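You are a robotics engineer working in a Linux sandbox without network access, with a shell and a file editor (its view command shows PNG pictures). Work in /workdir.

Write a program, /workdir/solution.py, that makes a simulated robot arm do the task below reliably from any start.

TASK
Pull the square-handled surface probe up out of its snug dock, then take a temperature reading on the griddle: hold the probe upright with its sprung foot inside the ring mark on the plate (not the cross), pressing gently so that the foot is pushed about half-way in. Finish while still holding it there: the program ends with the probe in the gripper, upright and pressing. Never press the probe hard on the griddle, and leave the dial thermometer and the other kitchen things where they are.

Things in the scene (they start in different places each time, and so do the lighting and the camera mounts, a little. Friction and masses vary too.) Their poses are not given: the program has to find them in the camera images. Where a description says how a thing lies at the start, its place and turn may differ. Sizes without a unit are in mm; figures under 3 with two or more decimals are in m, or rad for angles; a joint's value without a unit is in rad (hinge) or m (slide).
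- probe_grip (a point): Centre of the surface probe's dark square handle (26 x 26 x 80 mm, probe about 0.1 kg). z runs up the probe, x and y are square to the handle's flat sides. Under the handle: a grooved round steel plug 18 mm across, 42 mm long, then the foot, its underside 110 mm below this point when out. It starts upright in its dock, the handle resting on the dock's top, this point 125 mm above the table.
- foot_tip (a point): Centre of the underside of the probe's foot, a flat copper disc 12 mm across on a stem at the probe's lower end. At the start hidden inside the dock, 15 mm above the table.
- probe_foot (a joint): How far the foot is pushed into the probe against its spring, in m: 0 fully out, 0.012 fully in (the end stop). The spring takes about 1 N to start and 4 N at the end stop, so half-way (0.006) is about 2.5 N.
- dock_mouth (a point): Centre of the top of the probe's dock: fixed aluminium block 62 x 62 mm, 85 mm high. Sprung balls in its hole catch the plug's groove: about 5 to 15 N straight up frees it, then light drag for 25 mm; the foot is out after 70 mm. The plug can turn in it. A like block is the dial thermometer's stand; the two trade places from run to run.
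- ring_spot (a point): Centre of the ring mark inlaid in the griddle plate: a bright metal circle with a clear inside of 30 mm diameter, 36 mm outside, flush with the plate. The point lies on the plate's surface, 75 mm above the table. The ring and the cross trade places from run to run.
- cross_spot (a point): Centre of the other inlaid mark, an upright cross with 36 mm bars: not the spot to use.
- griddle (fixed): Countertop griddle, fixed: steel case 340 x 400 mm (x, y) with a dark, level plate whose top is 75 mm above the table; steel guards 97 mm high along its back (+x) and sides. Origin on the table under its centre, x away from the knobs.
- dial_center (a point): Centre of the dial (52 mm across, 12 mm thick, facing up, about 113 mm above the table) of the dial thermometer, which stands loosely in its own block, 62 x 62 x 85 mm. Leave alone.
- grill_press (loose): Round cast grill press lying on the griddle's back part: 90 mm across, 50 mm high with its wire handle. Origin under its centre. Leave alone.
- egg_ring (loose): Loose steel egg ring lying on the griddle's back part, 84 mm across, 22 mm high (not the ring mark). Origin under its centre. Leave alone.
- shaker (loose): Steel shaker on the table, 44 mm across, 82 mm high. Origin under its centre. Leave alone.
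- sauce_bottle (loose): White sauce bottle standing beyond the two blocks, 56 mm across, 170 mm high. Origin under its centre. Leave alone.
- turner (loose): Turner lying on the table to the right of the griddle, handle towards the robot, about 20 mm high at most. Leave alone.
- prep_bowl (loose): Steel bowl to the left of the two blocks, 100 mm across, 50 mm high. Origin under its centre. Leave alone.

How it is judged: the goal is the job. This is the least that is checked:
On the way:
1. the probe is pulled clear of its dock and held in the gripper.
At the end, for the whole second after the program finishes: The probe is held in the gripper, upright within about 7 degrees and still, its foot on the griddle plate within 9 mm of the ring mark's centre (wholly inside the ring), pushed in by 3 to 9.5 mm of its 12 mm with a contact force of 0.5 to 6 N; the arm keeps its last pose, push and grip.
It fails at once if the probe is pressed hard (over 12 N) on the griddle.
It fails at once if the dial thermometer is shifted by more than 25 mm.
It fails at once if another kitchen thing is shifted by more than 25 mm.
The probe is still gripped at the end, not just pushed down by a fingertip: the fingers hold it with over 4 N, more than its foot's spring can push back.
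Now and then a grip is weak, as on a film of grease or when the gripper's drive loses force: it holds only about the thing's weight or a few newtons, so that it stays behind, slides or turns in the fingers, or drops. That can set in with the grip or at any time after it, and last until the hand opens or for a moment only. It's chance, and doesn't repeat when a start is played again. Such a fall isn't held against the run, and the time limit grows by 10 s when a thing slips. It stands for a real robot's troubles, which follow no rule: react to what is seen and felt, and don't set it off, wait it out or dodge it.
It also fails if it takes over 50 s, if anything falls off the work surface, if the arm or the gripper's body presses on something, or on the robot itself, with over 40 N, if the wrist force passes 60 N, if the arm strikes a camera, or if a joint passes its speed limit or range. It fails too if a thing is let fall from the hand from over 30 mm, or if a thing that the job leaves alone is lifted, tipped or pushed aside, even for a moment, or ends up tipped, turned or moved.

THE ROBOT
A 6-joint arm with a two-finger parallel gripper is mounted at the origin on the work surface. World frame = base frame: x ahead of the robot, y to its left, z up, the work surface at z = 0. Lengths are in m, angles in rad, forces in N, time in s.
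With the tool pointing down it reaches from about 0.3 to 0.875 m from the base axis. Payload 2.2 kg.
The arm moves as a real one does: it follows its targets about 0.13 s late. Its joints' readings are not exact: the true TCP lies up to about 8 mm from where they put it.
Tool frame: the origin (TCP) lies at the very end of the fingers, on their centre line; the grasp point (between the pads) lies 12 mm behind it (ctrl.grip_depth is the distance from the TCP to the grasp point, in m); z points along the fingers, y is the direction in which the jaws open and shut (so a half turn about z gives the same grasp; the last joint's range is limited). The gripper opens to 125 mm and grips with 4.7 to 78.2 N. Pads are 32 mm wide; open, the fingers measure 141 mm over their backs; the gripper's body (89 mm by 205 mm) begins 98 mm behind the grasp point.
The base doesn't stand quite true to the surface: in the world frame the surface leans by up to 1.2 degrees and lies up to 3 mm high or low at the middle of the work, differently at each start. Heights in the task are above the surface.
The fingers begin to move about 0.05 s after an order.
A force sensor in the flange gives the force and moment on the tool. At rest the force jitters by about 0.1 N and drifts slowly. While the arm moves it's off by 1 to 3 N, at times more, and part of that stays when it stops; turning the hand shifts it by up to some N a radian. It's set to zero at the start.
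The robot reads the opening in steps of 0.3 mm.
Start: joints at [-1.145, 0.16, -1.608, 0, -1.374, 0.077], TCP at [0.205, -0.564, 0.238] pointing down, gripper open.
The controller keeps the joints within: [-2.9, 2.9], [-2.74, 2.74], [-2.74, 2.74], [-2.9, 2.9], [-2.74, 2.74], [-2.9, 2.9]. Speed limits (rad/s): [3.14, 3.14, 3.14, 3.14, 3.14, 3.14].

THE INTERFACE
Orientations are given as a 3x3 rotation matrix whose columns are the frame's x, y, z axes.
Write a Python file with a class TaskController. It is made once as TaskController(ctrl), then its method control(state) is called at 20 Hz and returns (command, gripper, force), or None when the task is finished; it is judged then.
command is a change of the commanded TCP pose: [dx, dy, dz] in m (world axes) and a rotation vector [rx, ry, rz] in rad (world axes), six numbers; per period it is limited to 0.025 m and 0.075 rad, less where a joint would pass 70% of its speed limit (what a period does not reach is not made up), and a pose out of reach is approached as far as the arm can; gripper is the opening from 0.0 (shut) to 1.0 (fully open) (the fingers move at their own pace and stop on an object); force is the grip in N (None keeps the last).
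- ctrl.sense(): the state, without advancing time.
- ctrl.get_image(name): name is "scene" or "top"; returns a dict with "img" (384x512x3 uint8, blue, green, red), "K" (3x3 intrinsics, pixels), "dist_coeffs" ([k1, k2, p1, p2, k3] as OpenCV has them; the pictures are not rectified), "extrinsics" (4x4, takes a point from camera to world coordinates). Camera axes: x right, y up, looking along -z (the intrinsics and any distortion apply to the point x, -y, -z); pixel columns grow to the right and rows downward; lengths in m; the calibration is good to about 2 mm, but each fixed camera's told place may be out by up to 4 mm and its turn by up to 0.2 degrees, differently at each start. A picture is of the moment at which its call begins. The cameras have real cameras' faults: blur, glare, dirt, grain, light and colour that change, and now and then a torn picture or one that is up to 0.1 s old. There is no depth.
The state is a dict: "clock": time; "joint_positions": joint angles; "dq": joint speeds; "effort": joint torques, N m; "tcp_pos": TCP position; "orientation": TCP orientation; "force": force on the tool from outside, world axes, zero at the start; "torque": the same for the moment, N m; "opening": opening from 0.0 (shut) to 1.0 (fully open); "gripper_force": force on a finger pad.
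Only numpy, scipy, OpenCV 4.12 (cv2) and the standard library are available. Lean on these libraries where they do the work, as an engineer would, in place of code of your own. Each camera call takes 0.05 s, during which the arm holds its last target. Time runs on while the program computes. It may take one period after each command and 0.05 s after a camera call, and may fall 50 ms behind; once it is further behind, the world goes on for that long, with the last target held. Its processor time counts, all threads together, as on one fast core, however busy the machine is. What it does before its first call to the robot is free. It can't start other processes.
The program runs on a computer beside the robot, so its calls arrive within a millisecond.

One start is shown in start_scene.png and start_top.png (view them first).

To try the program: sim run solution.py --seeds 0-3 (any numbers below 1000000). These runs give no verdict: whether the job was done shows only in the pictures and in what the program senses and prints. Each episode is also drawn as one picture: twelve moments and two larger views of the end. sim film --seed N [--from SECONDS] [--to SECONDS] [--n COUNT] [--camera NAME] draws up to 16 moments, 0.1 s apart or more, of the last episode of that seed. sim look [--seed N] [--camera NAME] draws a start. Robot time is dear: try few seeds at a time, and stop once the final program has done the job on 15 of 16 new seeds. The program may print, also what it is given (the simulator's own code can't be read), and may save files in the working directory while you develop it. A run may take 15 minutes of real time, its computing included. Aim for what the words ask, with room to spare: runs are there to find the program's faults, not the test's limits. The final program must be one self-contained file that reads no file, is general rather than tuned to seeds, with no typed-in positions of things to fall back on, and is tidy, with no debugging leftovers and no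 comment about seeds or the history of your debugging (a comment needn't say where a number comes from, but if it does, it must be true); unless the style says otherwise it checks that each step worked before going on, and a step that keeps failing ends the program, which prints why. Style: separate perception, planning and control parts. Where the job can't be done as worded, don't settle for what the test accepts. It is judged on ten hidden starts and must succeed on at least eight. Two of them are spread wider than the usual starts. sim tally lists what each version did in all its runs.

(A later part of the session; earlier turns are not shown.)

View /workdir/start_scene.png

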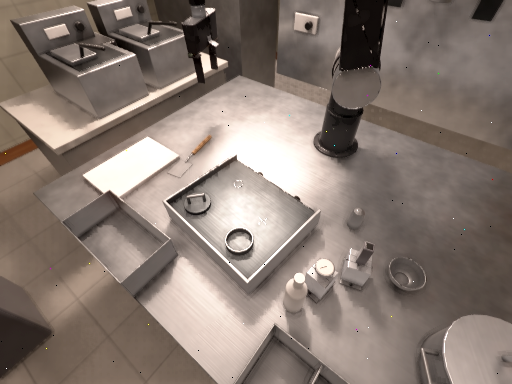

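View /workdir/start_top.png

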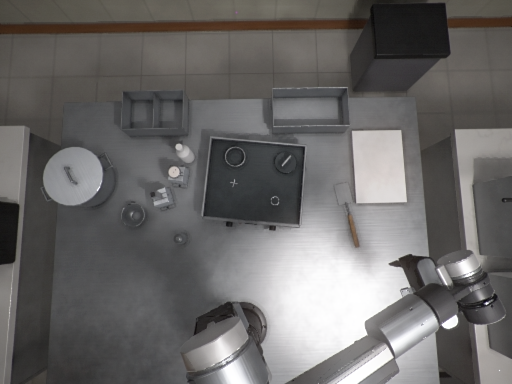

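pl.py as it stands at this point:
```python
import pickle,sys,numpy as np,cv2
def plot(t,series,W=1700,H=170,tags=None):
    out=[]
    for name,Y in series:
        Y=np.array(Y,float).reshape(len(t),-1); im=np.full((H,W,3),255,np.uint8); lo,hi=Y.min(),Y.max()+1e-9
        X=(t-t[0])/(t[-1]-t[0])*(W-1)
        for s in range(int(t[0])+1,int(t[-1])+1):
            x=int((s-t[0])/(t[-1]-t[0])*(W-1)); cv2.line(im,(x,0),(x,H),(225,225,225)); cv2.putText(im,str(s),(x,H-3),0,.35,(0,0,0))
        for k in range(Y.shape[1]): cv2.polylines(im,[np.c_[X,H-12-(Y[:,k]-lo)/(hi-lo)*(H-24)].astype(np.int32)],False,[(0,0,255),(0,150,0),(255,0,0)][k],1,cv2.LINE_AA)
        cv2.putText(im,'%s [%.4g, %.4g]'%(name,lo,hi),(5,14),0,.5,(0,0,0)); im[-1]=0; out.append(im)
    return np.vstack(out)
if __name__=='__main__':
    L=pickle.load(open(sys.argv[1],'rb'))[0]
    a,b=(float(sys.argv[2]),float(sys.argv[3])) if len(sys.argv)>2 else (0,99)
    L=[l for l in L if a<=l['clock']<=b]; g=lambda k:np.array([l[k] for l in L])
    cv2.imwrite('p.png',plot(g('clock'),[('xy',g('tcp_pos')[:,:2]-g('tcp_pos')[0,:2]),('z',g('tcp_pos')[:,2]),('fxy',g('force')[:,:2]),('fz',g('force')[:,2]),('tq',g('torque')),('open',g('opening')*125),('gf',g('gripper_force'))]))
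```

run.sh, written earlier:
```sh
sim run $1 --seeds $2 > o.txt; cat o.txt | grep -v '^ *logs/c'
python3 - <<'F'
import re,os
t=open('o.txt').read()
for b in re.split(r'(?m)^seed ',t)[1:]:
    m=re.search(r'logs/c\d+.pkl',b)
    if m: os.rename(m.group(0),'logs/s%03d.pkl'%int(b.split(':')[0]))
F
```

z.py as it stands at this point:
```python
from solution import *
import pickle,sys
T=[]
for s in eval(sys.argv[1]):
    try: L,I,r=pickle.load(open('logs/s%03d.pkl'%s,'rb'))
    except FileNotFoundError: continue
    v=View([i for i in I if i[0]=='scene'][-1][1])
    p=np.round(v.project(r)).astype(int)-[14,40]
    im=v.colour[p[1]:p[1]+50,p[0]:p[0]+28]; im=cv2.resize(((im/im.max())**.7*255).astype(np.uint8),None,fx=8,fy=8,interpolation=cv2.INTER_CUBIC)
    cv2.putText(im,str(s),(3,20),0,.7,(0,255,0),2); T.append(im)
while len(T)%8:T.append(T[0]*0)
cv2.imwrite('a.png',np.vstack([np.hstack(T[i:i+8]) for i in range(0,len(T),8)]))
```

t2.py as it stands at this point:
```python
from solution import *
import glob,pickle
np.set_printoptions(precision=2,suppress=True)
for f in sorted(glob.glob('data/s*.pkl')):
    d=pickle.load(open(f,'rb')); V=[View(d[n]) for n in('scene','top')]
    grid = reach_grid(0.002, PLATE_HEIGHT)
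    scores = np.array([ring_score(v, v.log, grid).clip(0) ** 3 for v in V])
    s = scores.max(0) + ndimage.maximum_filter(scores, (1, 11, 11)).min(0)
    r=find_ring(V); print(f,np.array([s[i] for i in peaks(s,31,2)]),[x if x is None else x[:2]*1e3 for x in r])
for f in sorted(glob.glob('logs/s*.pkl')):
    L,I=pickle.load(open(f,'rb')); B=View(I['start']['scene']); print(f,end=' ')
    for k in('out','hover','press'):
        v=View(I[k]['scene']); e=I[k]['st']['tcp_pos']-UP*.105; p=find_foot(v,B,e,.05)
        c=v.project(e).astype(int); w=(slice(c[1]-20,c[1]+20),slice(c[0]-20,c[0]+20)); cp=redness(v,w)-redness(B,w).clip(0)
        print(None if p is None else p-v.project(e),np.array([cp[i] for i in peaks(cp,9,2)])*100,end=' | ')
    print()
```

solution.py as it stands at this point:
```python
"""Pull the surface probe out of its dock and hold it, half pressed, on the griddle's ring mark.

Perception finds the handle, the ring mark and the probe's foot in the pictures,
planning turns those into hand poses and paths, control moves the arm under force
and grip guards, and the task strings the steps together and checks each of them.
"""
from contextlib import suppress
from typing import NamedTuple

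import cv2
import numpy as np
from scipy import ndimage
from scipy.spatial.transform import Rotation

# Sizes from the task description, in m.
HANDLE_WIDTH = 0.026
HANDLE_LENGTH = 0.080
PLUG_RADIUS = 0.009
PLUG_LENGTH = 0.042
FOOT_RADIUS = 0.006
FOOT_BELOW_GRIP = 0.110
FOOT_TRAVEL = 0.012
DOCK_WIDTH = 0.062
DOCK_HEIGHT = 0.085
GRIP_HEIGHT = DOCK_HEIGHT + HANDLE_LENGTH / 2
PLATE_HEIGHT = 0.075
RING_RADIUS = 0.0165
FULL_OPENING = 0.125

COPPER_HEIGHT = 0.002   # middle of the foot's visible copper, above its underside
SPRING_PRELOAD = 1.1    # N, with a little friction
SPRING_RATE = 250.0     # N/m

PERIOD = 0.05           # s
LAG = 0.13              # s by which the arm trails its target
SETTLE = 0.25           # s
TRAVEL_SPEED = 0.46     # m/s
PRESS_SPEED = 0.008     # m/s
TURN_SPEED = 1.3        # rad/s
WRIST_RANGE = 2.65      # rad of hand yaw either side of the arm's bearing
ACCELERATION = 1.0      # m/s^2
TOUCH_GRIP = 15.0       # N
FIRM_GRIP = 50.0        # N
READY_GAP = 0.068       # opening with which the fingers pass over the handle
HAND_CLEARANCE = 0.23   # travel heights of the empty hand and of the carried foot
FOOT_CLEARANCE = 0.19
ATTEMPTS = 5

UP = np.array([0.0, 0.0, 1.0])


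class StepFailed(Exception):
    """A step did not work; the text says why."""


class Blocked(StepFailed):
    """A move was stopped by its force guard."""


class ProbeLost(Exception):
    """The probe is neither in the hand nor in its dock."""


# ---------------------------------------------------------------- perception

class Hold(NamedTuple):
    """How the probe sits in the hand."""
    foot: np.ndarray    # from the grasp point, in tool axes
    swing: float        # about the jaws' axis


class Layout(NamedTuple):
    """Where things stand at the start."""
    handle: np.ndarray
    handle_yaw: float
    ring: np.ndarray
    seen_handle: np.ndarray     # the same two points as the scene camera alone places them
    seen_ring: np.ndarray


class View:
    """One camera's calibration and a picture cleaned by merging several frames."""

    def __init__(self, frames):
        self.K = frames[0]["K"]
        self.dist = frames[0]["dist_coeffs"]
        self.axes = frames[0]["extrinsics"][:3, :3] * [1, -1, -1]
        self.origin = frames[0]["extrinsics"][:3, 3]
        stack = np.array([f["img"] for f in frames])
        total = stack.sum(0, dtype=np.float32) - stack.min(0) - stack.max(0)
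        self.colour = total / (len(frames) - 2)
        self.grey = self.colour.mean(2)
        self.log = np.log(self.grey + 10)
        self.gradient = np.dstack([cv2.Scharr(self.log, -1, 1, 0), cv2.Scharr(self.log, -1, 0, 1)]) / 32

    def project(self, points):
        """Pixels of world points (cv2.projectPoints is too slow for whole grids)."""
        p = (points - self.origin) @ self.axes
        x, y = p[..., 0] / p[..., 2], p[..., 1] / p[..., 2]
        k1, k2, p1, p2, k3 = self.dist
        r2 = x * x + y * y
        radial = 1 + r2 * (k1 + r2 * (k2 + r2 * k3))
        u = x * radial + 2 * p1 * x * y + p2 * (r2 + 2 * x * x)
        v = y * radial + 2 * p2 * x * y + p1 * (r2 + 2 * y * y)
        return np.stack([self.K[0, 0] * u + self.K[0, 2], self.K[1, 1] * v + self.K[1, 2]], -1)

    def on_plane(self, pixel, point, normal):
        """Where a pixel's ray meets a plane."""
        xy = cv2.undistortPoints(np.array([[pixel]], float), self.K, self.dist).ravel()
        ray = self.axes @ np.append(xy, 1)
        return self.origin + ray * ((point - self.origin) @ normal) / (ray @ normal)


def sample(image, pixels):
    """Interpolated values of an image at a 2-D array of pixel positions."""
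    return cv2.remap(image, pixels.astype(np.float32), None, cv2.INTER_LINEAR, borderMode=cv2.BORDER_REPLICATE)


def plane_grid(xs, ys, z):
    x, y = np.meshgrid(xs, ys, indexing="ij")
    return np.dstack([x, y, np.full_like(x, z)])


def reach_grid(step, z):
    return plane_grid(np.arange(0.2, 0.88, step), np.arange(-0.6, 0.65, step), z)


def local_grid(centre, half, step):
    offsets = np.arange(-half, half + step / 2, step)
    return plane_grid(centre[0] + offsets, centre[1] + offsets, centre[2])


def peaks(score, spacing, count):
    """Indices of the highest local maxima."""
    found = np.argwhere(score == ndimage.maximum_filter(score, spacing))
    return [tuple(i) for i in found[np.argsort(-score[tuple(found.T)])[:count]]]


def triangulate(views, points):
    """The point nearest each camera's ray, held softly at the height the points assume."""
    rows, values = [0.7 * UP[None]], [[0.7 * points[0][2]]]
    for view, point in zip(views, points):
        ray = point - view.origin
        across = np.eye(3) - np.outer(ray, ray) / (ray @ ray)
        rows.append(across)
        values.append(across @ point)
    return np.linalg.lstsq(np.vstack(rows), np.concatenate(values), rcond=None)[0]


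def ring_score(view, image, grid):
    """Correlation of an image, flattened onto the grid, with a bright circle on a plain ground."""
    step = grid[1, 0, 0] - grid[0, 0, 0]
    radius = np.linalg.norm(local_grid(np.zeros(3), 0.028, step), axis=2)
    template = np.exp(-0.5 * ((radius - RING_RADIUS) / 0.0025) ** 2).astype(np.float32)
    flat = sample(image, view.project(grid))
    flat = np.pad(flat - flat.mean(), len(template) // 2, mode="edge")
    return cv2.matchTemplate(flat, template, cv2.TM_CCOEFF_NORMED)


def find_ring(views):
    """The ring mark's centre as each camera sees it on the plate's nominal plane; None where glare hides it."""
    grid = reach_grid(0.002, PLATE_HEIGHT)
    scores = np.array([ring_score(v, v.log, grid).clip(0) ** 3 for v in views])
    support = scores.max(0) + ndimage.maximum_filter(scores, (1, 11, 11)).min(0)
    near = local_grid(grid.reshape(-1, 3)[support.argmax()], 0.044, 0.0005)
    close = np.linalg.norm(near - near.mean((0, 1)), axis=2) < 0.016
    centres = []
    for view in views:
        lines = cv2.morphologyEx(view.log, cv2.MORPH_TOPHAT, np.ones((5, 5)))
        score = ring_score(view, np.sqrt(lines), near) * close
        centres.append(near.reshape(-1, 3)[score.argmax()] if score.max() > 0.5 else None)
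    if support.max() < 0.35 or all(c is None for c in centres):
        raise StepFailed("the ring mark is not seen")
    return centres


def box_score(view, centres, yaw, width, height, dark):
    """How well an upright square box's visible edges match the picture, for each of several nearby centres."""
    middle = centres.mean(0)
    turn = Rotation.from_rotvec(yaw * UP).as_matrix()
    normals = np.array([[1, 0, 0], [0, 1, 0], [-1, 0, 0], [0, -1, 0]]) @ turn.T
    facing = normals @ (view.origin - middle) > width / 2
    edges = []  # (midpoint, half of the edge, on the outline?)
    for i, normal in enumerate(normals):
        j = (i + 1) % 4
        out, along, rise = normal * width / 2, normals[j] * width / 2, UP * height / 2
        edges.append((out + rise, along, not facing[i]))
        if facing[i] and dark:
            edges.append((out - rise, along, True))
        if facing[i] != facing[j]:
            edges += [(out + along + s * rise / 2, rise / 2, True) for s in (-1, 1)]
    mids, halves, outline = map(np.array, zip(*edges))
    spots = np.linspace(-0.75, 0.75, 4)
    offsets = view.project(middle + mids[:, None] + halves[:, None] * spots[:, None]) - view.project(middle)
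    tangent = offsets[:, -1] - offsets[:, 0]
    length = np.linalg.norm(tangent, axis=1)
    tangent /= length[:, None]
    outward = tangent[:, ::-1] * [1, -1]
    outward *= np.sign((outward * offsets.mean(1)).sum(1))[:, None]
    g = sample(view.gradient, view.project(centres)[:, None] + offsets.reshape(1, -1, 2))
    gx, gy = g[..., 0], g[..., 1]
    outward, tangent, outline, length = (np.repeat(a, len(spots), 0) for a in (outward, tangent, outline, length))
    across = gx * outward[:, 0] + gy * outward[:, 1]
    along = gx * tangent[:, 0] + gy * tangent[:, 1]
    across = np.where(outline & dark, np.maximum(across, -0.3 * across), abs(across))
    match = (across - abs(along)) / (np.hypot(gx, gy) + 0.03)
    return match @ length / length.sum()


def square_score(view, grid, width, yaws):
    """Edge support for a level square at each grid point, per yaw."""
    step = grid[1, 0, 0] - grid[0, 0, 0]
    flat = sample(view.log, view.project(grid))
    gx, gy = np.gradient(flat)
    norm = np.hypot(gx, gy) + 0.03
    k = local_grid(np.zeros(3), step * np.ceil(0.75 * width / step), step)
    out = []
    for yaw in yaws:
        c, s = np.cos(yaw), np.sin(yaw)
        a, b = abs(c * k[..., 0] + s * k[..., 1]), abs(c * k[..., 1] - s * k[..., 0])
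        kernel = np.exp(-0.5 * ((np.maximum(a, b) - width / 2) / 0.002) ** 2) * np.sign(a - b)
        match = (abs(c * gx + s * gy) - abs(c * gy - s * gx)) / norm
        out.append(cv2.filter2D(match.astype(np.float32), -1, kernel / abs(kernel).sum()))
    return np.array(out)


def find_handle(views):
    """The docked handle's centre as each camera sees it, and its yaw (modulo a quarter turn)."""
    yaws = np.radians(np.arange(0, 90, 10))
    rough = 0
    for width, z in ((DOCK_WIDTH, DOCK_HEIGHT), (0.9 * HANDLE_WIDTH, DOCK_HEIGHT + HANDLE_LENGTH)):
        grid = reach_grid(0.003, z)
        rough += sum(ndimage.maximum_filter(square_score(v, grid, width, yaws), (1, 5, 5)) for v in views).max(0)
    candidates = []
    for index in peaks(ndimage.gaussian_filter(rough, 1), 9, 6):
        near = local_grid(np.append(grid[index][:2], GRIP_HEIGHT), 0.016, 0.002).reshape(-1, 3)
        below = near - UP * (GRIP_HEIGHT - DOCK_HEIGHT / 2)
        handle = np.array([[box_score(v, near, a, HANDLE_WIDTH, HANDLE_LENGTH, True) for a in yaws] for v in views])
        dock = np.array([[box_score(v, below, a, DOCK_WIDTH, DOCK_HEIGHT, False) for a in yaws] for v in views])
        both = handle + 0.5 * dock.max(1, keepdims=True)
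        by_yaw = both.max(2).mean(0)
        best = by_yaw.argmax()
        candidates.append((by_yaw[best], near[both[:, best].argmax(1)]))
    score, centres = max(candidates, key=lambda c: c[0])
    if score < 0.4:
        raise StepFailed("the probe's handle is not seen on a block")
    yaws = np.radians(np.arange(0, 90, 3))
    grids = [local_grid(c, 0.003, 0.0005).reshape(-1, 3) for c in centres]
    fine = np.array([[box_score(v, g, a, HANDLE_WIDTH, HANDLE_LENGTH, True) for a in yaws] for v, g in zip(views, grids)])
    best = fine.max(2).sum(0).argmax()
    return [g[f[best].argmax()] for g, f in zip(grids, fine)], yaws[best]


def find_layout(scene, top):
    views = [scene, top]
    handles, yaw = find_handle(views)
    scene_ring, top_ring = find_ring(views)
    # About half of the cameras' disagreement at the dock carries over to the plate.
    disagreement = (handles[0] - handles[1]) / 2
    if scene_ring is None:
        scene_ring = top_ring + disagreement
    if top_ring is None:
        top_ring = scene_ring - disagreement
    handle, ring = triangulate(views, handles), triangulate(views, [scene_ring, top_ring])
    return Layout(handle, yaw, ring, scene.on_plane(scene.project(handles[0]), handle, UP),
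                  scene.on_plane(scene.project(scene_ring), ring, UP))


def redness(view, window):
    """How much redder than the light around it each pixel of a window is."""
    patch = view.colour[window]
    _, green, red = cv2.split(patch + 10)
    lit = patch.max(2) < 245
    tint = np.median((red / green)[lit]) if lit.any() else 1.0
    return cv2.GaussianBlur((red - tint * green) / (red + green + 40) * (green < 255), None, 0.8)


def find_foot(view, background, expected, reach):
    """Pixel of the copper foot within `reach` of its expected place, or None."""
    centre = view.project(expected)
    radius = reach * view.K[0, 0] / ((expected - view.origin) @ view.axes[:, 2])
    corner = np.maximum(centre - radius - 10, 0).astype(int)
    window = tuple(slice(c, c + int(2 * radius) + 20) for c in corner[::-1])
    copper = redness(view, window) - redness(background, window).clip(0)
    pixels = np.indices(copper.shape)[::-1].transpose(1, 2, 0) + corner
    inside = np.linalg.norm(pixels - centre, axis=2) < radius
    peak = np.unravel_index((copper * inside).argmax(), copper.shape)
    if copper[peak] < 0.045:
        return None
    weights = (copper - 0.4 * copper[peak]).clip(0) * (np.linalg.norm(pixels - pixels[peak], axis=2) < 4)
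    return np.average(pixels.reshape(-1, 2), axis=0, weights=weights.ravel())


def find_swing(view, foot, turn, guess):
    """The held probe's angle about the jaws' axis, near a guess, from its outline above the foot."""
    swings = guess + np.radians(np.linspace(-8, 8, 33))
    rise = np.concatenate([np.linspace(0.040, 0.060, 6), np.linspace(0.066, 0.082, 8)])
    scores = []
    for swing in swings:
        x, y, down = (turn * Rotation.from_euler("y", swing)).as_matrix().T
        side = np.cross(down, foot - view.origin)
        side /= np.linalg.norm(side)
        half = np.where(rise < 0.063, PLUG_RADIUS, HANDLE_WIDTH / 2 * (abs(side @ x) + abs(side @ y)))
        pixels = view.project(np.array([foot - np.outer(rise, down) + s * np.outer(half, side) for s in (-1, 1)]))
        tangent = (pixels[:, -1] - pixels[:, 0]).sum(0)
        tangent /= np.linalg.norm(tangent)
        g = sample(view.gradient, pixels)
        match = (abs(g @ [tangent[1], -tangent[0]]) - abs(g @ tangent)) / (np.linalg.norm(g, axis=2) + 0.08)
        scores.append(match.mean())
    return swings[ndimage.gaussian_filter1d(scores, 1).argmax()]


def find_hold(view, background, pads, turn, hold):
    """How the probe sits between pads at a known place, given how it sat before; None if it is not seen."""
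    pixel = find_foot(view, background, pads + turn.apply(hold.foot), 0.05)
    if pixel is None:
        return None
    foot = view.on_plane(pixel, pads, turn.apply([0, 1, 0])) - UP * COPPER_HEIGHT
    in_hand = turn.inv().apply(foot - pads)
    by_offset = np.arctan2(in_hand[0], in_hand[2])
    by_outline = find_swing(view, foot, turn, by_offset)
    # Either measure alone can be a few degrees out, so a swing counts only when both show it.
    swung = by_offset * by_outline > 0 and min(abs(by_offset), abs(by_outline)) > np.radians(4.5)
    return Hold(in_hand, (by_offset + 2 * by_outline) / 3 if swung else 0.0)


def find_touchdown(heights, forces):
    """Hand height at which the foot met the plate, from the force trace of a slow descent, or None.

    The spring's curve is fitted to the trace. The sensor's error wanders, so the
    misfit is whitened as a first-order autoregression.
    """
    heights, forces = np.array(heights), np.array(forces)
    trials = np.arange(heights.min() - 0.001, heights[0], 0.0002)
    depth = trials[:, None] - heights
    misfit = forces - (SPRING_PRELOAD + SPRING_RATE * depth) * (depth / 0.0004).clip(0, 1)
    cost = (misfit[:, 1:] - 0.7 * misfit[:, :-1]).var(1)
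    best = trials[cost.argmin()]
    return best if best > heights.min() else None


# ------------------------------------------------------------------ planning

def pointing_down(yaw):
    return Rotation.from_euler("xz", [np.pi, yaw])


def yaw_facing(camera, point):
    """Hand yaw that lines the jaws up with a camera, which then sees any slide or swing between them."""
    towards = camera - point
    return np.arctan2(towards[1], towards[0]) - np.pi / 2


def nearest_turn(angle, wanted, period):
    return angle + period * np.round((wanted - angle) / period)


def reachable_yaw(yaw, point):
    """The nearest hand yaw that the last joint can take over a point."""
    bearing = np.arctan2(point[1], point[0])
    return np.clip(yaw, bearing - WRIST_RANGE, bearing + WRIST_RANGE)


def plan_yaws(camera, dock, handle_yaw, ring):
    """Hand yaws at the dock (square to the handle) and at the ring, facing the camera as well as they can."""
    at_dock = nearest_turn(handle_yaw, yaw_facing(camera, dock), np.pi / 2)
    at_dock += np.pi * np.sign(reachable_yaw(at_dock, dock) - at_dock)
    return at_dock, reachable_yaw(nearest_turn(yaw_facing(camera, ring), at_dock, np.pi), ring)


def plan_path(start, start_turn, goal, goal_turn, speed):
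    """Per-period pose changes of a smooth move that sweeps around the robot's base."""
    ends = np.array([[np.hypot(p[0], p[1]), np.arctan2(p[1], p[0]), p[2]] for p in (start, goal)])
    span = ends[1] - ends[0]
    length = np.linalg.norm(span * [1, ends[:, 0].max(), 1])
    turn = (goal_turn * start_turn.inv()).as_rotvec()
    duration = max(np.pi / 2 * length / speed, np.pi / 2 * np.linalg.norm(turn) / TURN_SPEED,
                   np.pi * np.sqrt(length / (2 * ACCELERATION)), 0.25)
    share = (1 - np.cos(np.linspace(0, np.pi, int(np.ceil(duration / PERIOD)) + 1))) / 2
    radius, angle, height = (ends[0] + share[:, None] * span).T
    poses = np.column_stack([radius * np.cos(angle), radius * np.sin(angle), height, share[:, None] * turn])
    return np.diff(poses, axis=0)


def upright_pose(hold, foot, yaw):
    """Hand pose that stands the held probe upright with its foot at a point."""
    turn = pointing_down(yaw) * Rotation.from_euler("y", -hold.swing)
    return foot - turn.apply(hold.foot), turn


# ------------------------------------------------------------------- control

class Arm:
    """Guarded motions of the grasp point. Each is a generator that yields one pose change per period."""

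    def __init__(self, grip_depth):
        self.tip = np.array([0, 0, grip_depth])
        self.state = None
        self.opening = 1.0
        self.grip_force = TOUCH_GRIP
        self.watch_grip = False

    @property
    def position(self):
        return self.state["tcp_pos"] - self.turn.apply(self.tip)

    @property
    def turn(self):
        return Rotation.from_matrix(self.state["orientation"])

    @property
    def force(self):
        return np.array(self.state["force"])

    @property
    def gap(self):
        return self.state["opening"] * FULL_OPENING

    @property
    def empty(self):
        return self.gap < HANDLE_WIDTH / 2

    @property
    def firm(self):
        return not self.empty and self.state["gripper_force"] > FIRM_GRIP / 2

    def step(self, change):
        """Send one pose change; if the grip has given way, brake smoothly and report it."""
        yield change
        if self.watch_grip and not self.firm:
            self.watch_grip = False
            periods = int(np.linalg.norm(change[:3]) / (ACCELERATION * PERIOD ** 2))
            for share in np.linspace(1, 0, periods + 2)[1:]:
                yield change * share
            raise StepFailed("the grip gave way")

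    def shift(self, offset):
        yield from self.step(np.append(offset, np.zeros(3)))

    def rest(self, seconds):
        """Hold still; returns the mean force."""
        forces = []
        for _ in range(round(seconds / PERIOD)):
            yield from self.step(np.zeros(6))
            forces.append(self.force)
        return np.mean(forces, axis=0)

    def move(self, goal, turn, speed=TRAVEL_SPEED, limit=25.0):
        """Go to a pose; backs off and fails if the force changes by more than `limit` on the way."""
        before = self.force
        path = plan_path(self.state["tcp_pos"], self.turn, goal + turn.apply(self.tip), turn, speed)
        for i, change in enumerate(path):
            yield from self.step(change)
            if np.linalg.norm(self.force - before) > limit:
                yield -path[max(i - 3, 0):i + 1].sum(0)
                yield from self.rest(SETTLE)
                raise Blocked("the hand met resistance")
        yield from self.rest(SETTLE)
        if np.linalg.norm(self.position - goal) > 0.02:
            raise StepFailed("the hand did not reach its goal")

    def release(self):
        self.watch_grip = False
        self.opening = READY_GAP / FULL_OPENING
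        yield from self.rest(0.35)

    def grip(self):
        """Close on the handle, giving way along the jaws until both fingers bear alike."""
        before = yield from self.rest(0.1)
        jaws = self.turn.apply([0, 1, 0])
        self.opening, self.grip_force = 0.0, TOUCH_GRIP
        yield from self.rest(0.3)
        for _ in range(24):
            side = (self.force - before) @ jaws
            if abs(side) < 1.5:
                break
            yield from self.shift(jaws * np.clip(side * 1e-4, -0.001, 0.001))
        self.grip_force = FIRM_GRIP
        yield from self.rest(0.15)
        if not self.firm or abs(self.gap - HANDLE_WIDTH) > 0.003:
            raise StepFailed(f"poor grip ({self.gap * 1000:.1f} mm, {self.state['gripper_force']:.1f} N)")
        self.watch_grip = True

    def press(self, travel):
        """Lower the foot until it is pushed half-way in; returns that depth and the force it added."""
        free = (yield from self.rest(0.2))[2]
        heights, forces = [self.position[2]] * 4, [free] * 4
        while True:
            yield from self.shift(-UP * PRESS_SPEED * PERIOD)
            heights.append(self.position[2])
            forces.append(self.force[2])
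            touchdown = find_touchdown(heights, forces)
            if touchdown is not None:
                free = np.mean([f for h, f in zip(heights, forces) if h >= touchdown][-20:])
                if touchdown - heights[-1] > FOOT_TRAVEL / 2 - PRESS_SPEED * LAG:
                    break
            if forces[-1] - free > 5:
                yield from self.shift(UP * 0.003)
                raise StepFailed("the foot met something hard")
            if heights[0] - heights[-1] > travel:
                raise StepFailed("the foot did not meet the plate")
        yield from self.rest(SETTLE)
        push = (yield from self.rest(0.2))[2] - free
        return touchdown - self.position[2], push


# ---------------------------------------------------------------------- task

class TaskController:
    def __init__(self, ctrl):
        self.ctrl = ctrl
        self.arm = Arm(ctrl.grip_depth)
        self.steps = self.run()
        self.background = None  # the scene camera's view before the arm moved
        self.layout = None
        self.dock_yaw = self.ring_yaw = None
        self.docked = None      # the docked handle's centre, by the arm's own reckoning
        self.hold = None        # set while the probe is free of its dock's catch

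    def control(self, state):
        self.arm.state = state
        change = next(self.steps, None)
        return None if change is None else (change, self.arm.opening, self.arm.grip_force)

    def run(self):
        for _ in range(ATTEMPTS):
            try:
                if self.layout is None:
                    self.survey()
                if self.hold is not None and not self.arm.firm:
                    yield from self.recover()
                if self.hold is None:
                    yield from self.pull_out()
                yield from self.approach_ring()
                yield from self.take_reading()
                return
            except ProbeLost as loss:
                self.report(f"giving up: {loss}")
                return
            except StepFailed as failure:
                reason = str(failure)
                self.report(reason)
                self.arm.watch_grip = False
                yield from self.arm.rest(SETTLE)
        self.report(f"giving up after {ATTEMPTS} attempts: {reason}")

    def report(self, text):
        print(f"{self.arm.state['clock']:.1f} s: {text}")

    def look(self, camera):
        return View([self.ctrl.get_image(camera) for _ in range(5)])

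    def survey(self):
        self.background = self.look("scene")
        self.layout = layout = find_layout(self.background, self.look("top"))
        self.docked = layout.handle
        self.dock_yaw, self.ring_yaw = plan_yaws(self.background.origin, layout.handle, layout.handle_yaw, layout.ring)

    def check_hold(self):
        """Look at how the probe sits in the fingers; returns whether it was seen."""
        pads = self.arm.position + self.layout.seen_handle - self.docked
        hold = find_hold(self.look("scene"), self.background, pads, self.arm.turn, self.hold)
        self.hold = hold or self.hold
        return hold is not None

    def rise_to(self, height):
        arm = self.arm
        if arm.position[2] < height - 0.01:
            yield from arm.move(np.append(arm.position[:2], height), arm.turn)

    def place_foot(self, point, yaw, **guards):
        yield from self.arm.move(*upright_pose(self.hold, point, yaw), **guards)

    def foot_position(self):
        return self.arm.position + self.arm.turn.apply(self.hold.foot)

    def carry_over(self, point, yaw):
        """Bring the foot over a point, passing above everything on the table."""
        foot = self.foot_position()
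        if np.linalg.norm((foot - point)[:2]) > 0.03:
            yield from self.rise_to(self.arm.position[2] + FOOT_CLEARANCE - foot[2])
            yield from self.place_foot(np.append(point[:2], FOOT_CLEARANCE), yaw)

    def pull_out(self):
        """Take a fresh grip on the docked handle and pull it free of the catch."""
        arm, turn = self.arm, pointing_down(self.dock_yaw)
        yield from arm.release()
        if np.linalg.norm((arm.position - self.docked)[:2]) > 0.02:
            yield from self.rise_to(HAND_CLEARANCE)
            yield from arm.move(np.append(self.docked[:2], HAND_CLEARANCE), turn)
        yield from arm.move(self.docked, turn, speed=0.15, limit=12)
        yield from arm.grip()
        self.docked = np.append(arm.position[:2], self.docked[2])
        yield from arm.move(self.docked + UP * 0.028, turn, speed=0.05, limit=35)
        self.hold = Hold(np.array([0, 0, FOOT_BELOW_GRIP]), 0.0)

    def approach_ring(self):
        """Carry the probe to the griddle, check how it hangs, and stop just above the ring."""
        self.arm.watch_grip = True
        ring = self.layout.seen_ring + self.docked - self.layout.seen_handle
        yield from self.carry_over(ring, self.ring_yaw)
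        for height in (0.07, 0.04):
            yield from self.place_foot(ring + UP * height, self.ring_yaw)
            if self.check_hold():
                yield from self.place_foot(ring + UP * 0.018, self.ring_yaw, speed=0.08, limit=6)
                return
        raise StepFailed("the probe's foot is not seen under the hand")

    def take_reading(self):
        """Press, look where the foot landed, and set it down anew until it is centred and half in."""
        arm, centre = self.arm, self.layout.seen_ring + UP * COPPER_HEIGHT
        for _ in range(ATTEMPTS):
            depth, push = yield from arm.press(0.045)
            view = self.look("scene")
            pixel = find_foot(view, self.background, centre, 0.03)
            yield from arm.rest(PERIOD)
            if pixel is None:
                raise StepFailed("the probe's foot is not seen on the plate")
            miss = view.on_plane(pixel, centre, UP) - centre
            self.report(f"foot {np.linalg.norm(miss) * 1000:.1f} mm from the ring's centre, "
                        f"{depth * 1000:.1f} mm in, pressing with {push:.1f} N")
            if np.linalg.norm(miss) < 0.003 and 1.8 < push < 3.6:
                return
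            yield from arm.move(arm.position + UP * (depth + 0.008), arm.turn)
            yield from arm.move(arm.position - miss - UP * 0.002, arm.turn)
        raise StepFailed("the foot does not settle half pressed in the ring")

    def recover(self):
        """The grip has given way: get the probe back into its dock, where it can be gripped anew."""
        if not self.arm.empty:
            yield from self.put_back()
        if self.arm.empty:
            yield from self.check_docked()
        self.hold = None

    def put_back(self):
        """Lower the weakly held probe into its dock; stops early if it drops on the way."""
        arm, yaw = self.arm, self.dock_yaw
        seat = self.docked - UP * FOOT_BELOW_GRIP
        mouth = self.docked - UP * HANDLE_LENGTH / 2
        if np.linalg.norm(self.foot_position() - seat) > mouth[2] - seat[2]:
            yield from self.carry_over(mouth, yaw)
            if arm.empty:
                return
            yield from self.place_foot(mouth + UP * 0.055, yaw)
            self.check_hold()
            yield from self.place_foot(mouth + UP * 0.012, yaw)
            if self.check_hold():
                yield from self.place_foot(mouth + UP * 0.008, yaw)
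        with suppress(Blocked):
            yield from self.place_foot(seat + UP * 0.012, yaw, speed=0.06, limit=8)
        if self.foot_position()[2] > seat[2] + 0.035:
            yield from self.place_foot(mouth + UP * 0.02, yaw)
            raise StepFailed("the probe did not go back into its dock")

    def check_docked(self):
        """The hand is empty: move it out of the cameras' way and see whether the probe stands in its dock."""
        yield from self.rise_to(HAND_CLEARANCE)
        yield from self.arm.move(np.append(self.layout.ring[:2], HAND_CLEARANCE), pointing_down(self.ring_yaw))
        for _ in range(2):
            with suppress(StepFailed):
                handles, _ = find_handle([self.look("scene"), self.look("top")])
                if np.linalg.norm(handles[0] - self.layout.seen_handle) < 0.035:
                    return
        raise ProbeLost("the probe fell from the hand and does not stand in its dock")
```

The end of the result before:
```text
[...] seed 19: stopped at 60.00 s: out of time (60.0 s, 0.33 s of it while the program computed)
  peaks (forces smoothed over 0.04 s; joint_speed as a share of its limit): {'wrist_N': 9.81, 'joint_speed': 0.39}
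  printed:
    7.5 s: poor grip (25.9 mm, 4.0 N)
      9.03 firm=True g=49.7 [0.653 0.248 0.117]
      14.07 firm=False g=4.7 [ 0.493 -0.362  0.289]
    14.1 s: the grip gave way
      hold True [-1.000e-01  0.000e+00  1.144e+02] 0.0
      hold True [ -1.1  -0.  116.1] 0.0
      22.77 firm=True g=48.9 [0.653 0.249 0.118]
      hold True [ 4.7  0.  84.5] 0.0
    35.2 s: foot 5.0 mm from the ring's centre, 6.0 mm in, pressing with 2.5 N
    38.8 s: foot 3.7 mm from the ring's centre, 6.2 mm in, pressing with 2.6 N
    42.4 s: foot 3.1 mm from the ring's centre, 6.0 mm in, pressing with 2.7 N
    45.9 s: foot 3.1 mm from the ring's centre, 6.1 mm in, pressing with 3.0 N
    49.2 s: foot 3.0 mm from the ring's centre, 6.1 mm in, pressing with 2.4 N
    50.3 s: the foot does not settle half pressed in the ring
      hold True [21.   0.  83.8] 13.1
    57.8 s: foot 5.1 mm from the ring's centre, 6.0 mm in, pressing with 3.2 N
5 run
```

```bash
cd /workdir; python3 pl.py logs/s019.pkl 18 50; cat > y.py <<'E'
from solution import *
import pickle,sys
T=[]
for s in eval(sys.argv[1]):
    L,I,r=pickle.load(open('logs/s%03d.pkl'%s,'rb'))
    for c,fr,st in I[2:]:
        if c!='scene': continue
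        v=View(fr); e=st['tcp_pos']-UP*.09
        p=np.round(v.project(e)).astype(int)-[20,45]
        im=v.colour[p[1]:p[1]+65,p[0]:p[0]+40]; im=cv2.resize(((im/im.max())**.7*255).astype(np.uint8),None,fx=6,fy=6,interpolation=cv2.INTER_CUBIC)
        for q in(v.project(e),v.project(e+UP*.1)): cv2.circle(im,tuple(((q-p+.5)*6).astype(int)),2,(0,255,0),-1)
        cv2.putText(im,'%d %.1f'%(s,st['clock']),(3,380),0,.6,(0,255,0),2);T.append(im)
while len(T)%8:T.append(T[0]*0)
cv2.imwrite('a.png',np.vstack([np.hstack(T[i:i+8]) for i in range(0,len(T),8)]))
E
python3 y.py 19,12
```

View /workdir/a.png

View /workdir/p.png

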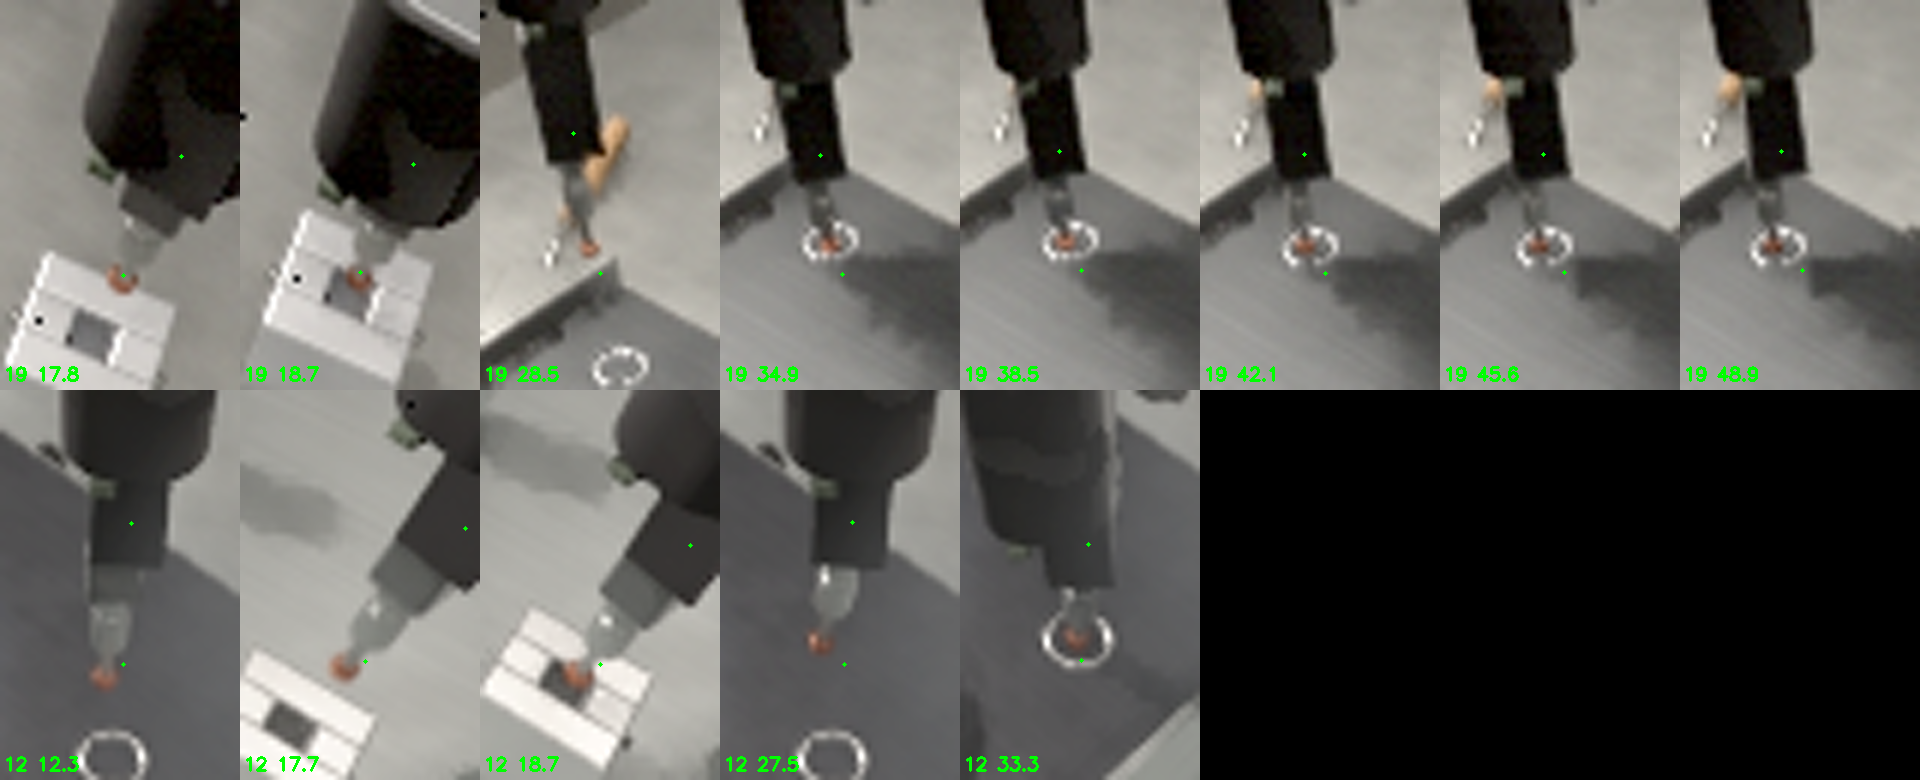

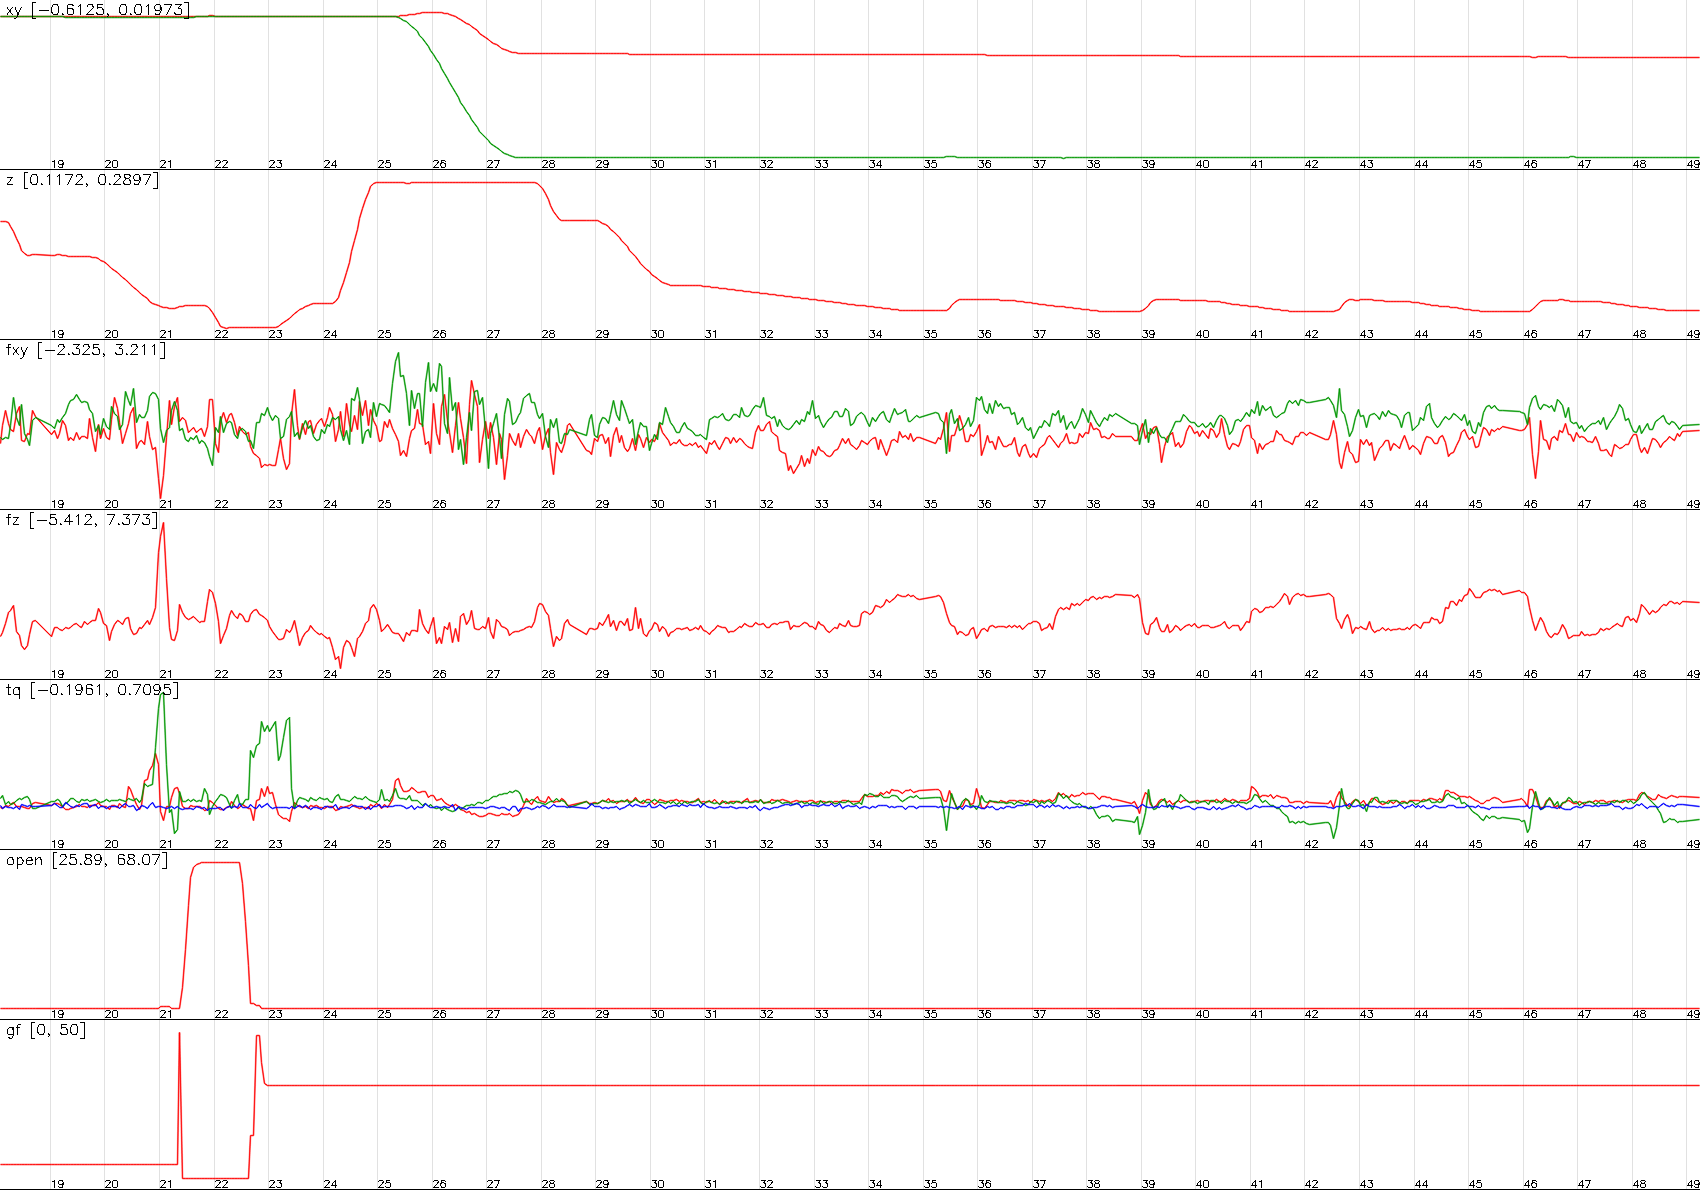

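```bash
cd /workdir; python3 - <<'E'
import pickle,glob,numpy as np
for f in sorted(glob.glob('logs/s*.pkl')):
    L=pickle.load(open(f,'rb'))[0]; g=np.array([l['gripper_force'] for l in L]); print(f[6:9],np.sort(g[g>35])[:2].round(1),end='; ')
p=open('solution.py').read()
def rep(a,b):
    global p
    assert p.count(a)==1,a
    p=p.replace(a,b)
rep('> FIRM_GRIP / 2','> 0.9 * FIRM_GRIP')
rep('''returns that depth and the force it added."""''','''returns that depth and the force read before contact."""''')
rep('''        push = (yield from self.rest(0.2))[2] - free
        return touchdown - self.position[2], push
''','''        return touchdown - self.position[2], free

    def push_home(self, travel):
        """Push down slowly until stopped by more than the dock's catch can resist, then ease off."""
        before = (yield from self.rest(0.1))[2]
        for _ in range(round(travel / (SEAT_SPEED * PERIOD))):
            yield from self.shift(-UP * SEAT_SPEED * PERIOD)
            if self.force[2] - before > 20:
                yield from self.shift(UP * 0.003)
                return
        raise StepFailed("the probe did not seat in its dock")
''')
rep('TURN_SPEED = ','SEAT_SPEED = 0.016      # m/s\nTURN_SPEED = ')
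rep('''        for _ in range(ATTEMPTS):
            depth, push = yield''','''        for landing in range(ATTEMPTS):
            depth, free = yield''')
rep('''            yield from arm.rest(PERIOD)
''','''            push = (yield from arm.rest(0.2))[2] - free
''')
rep('''            if np.linalg.norm(miss) < 0.003 and 1.8 < push < 3.6:
                return
''','''            centred = np.linalg.norm(miss) < 0.0035
            if centred and 1.8 < push < 3.6:
                return
            if landing > 0 and not centred:
                self.slipping = True
                raise StepFailed("the foot does not follow the hand, so the probe turns in the fingers")
''')
rep('if self.hold is not None and not self.arm.firm:','if self.hold is not None and (self.slipping or not self.arm.firm):')
rep('''                if self.hold is None:
''','''                if self.hold is None and not self.seated:
                    yield from self.reseat()
                if self.hold is None:
''')
rep('''dock's catch

''','''dock's catch
        self.seated = True      # false once the probe may have been lifted in its dock
        self.slipping = False   # seen to move in a grip that feels firm

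''')
a=p.index('    def pull_out(');b=p.index('    def approach_ring')
p=p[:a]+'''    def take_grip(self, point):
        """Open the hand and grip the handle that stands in the dock."""
        arm, turn = self.arm, pointing_down(self.dock_yaw)
        yield from arm.release()
        if np.linalg.norm((arm.position - point)[:2]) > 0.02:
            yield from self.rise_to(HAND_CLEARANCE)
            yield from arm.move(np.append(point[:2], HAND_CLEARANCE), turn)
        yield from arm.move(point, turn, speed=0.15, limit=12)
        yield from arm.grip()

    def pull_out(self):
        """Grip the seated probe by the middle of its handle and pull it free of the catch."""
        arm = self.arm
        yield from self.take_grip(self.docked)
        self.docked = np.append(arm.position[:2], self.docked[2])
        try:
            yield from arm.move(self.docked + UP * CATCH_TRAVEL, pointing_down(self.dock_yaw), speed=0.05, limit=35)
        finally:
            self.seated = arm.position[2] < self.docked[2] + 0.002
        self.hold = Hold(np.array([0, 0, FOOT_BELOW_GRIP]), 0.0)

    def reseat(self):
        """Push a probe that may stand high or askew in its dock fully home."""
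        yield from self.take_grip(self.docked + UP * 0.02)
        yield from self.arm.push_home(0.045)
        self.seated = True

'''+p[b:]
rep('HAND_CLEARANCE = 0.23','CATCH_TRAVEL = 0.028    # lift that takes the plug past the dock\'s sprung balls\nHAND_CLEARANCE = 0.23')
rep('''            yield from self.check_docked()
        self.hold = None
''','''            yield from self.check_docked()
        self.hold, self.slipping = None, False
''')
open('solution.py','w').write(p)
E
cat solution.py dbg_tail.py > dbg.py; sed 's/^INJ=None/INJ=16.5/' dbg.py > inj.py; bash run.sh inj.py 12,19,20 | grep -v drawn; bash run.sh dbg.py 21-32 | grep -v drawn
```

```text
003 [49.7 49.7]; 004 [49.7 49.7]; 005 [49.9 49.9]; 006 [49.7 49.7]; 007 [49.7 49.7]; 008 [49.1 49.1]; 009 [49.6 49.6]; 010 [50. 50.]; 011 [50. 50.]; 012 [49.7 49.7]; 013 [49.6 49.6]; 014 [50. 50.]; 015 [49.7 49.7]; 016 [37.5 49.8]; 017 [49.2 49.3]; 018 [37.5 49.7]; 019 [39.7 48.9]; seed 12: ran (39.98 s, 0.38 s of it while the program computed)
  peaks (forces smoothed over 0.04 s; joint_speed as a share of its limit): {'wrist_N': 25.81, 'joint_speed': 0.53}
  printed:
      7.58 firm=True g=49.8 [0.501 0.369 0.112]
      hold True [  5.1   0.  114.3] 0.0
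      16.57 firm=False g=4.7 [0.591 0.05  0.177]
    16.6 s: the grip gave way
      hold True [  3.2   0.  111.1] 0.0
      hold True [  2.8  -0.  113.2] 0.0
      25.18 firm=True g=49.3 [0.5   0.37  0.132]
      28.18 firm=True g=50.0 [0.5   0.369 0.113]
      hold True [  7.    0.  105.8] 0.0
    38.7 s: foot 2.4 mm from the ring's centre, 6.0 mm in, pressing with 2.1 N
seed 19: ran (46.39 s, 0.34 s of it while the program computed)
  peaks (forces smoothed over 0.04 s; joint_speed as a share of its limit): {'wrist_N': 24.11, 'joint_speed': 0.39}
  printed:
      7.44 firm=True g=49.6 [0.653 0.25  0.118]
      hold True [  6.4  -0.  112.4] 0.0
      16.59 firm=False g=4.7 [ 0.488 -0.357  0.183]
    16.6 s: the grip gave way
      hold True [ -0.6   0.  114.9] 0.0
      hold True [ -1.2  -0.  116.8] 0.0
      26.39 firm=True g=50.0 [0.653 0.25  0.137]
      29.54 firm=True g=50.0 [0.653 0.25  0.119]
      hold True [  6.6  -0.  114.2] 0.0
    41.6 s: foot 6.5 mm from the ring's centre, 6.0 mm in, pressing with 2.4 N
    45.1 s: foot 2.2 mm from the ring's centre, 6.2 mm in, pressing with 3.0 N
seed 20: ran (44.03 s, 0.33 s of it while the program computed)
  peaks (forces smoothed over 0.04 s; joint_speed as a share of its limit): {'wrist_N': 25.79, 'joint_speed': 0.36}
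  printed:
      6.43 firm=True g=49.8 [0.447 0.119 0.11 ]
      hold True [  2.9   0.  106. ] 0.0
      16.58 firm=False g=4.7 [ 0.457 -0.337  0.169]
    16.6 s: the grip gave way
      hold True [  2.3  -0.  109.4] 0.0
      hold True [  2.3  -0.  111. ] 0.0
      25.48 firm=True g=49.9 [0.447 0.119 0.13 ]
      28.98 firm=True g=49.9 [0.447 0.118 0.111]
      hold True [  2.2  -0.  106.8] 0.0
    39.3 s: foot 6.9 mm from the ring's centre, 6.4 mm in, pressing with 2.5 N
    42.7 s: foot 1.0 mm from the ring's centre, 6.0 mm in, pressing with 2.1 N
3 run
seed 21: ran (21.13 s, 0.33 s of it while the program computed)
  peaks (forces smoothed over 0.04 s; joint_speed as a share of its limit): {'wrist_N': 10.13, 'joint_speed': 0.39}
  printed:
      8.38 firm=True g=49.2 [0.566 0.42  0.113]
      hold True [  3.2   0.  114.6] 0.0
    19.8 s: foot 1.7 mm from the ring's centre, 6.0 mm in, pressing with 2.6 N
seed 22: ran (18.89 s, 0.39 s of it while the program computed)
  peaks (forces smoothed over 0.04 s; joint_speed as a share of its limit): {'wrist_N': 8.25, 'joint_speed': 0.45}
  printed:
      7.09 firm=True g=49.7 [0.471 0.324 0.111]
      hold True [  2.9  -0.  111.4] 0.0
    17.6 s: foot 1.9 mm from the ring's centre, 5.9 mm in, pressing with 2.3 N
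seed 23: ran (17.62 s, 0.38 s of it while the program computed)
  peaks (forces smoothed over 0.04 s; joint_speed as a share of its limit): {'wrist_N': 9.63, 'joint_speed': 0.36}
  printed:
      6.53 firm=True g=49.6 [0.517 0.169 0.111]
      hold True [  6.    0.  108.1] 0.0
    16.3 s: foot 1.0 mm from the ring's centre, 6.0 mm in, pressing with 2.5 N
seed 24: ran (19.23 s, 0.33 s of it while the program computed)
  peaks (forces smoothed over 0.04 s; joint_speed as a share of its limit): {'wrist_N': 9.03, 'joint_speed': 0.25}
  printed:
      7.48 firm=True g=49.9 [0.471 0.238 0.112]
      hold True [  0.4  -0.  106.9] 0.0
    17.9 s: foot 2.4 mm from the ring's centre, 6.2 mm in, pressing with 2.5 N
seed 25: ran (22.71 s, 0.36 s of it while the program computed)
  peaks (forces smoothed over 0.04 s; joint_speed as a share of its limit): {'wrist_N': 10.77, 'joint_speed': 0.31}
  printed:
      7.21 firm=True g=49.9 [0.531 0.327 0.109]
      hold True [  0.    0.  106.6] 0.0
    18.0 s: foot 4.6 mm from the ring's centre, 6.0 mm in, pressing with 3.2 N
    21.4 s: foot 0.9 mm from the ring's centre, 6.1 mm in, pressing with 3.1 N
seed 26: ran (19.55 s, 0.35 s of it while the program computed)
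  peaks (forces smoothed over 0.04 s; joint_speed as a share of its limit): {'wrist_N': 9.72, 'joint_speed': 0.32}
  printed:
      7.65 firm=True g=49.7 [0.658 0.257 0.109]
      hold True [  1.6  -0.  115.2] 0.0
    18.2 s: foot 1.3 mm from the ring's centre, 6.1 mm in, pressing with 2.1 N
seed 27: ran (22.45 s, 0.35 s of it while the program computed)
  peaks (forces smoothed over 0.04 s; joint_speed as a share of its limit): {'wrist_N': 8.68, 'joint_speed': 0.25}
  printed:
      7.15 firm=True g=49.8 [0.458 0.344 0.112]
      hold True [  1.6  -0.  109.1] 0.0
    17.7 s: foot 3.1 mm from the ring's centre, 6.2 mm in, pressing with 3.6 N
    21.1 s: foot 0.9 mm from the ring's centre, 6.0 mm in, pressing with 2.8 N
seed 28: ran (23.41 s, 0.36 s of it while the program computed)
  peaks (forces smoothed over 0.04 s; joint_speed as a share of its limit): {'wrist_N': 9.61, 'joint_speed': 0.56}
  printed:
      7.41 firm=True g=49.6 [0.599 0.237 0.115]
      hold True [  7.4  -0.  119.3] 0.0
    18.7 s: foot 7.8 mm from the ring's centre, 6.2 mm in, pressing with 3.1 N
    22.1 s: foot 1.4 mm from the ring's centre, 6.0 mm in, pressing with 3.5 N
seed 29: ran (44.72 s, 0.32 s of it while the program computed)
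  peaks (forces smoothed over 0.04 s; joint_speed as a share of its limit): {'wrist_N': 8.81, 'joint_speed': 0.22}
  printed:
      8.42 firm=True g=49.7 [0.582 0.4   0.105]
      hold False [  0.   0. 110.] 0.0
      hold True [  4.9  -0.  107.8] 0.0
    19.2 s: the probe's foot is not seen on the plate
      hold False [  4.9  -0.  107.8] 0.0
      hold True [  4.3   0.  107.1] 0.0
    25.3 s: the probe's foot is not seen on the plate
      hold True [  4.4  -0.  107.8] 0.0
    31.2 s: the probe's foot is not seen on the plate
      hold False [  4.4  -0.  107.8] 0.0
      hold True [  4.2   0.  107.3] 0.0
    37.3 s: the probe's foot is not seen on the plate
      hold True [  4.9  -0.  107.5] 0.0
    43.2 s: the probe's foot is not seen on the plate
    43.4 s: giving up after 5 attempts: the probe's foot is not seen on the plate
seed 30: ran (18.27 s, 0.38 s of it while the program computed)
  peaks (forces smoothed over 0.04 s; joint_speed as a share of its limit): {'wrist_N': 11.46, 'joint_speed': 0.43}
  printed:
      6.72 firm=True g=50.0 [0.609 0.18  0.109]
      hold True [  4.9  -0.  107.6] 0.0
    17.0 s: foot 1.8 mm from the ring's centre, 6.1 mm in, pressing with 2.3 N
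seed 31: ran (18.8 s, 0.4 s of it while the program computed)
  peaks (forces smoothed over 0.04 s; joint_speed as a share of its limit): {'wrist_N': 10.02, 'joint_speed': 0.5}
  printed:
      7.25 firm=True g=49.8 [0.468 0.24  0.115]
      hold True [  3.4  -0.  108.2] 0.0
    17.5 s: foot 1.0 mm from the ring's centre, 6.0 mm in, pressing with 3.0 N
seed 32: ran (23.32 s, 0.37 s of it while the program computed)
  peaks (forces smoothed over 0.04 s; joint_speed as a share of its limit): {'wrist_N': 9.62, 'joint_speed': 0.38}
  printed:
      7.17 firm=True g=48.7 [0.445 0.335 0.115]
      hold True [  3.9  -0.  110.9] 0.0
    18.6 s: foot 2.7 mm from the ring's centre, 6.2 mm in, pressing with 1.7 N
    22.0 s: foot 1.1 mm from the ring's centre, 5.9 mm in, pressing with 2.4 N
12 run
```

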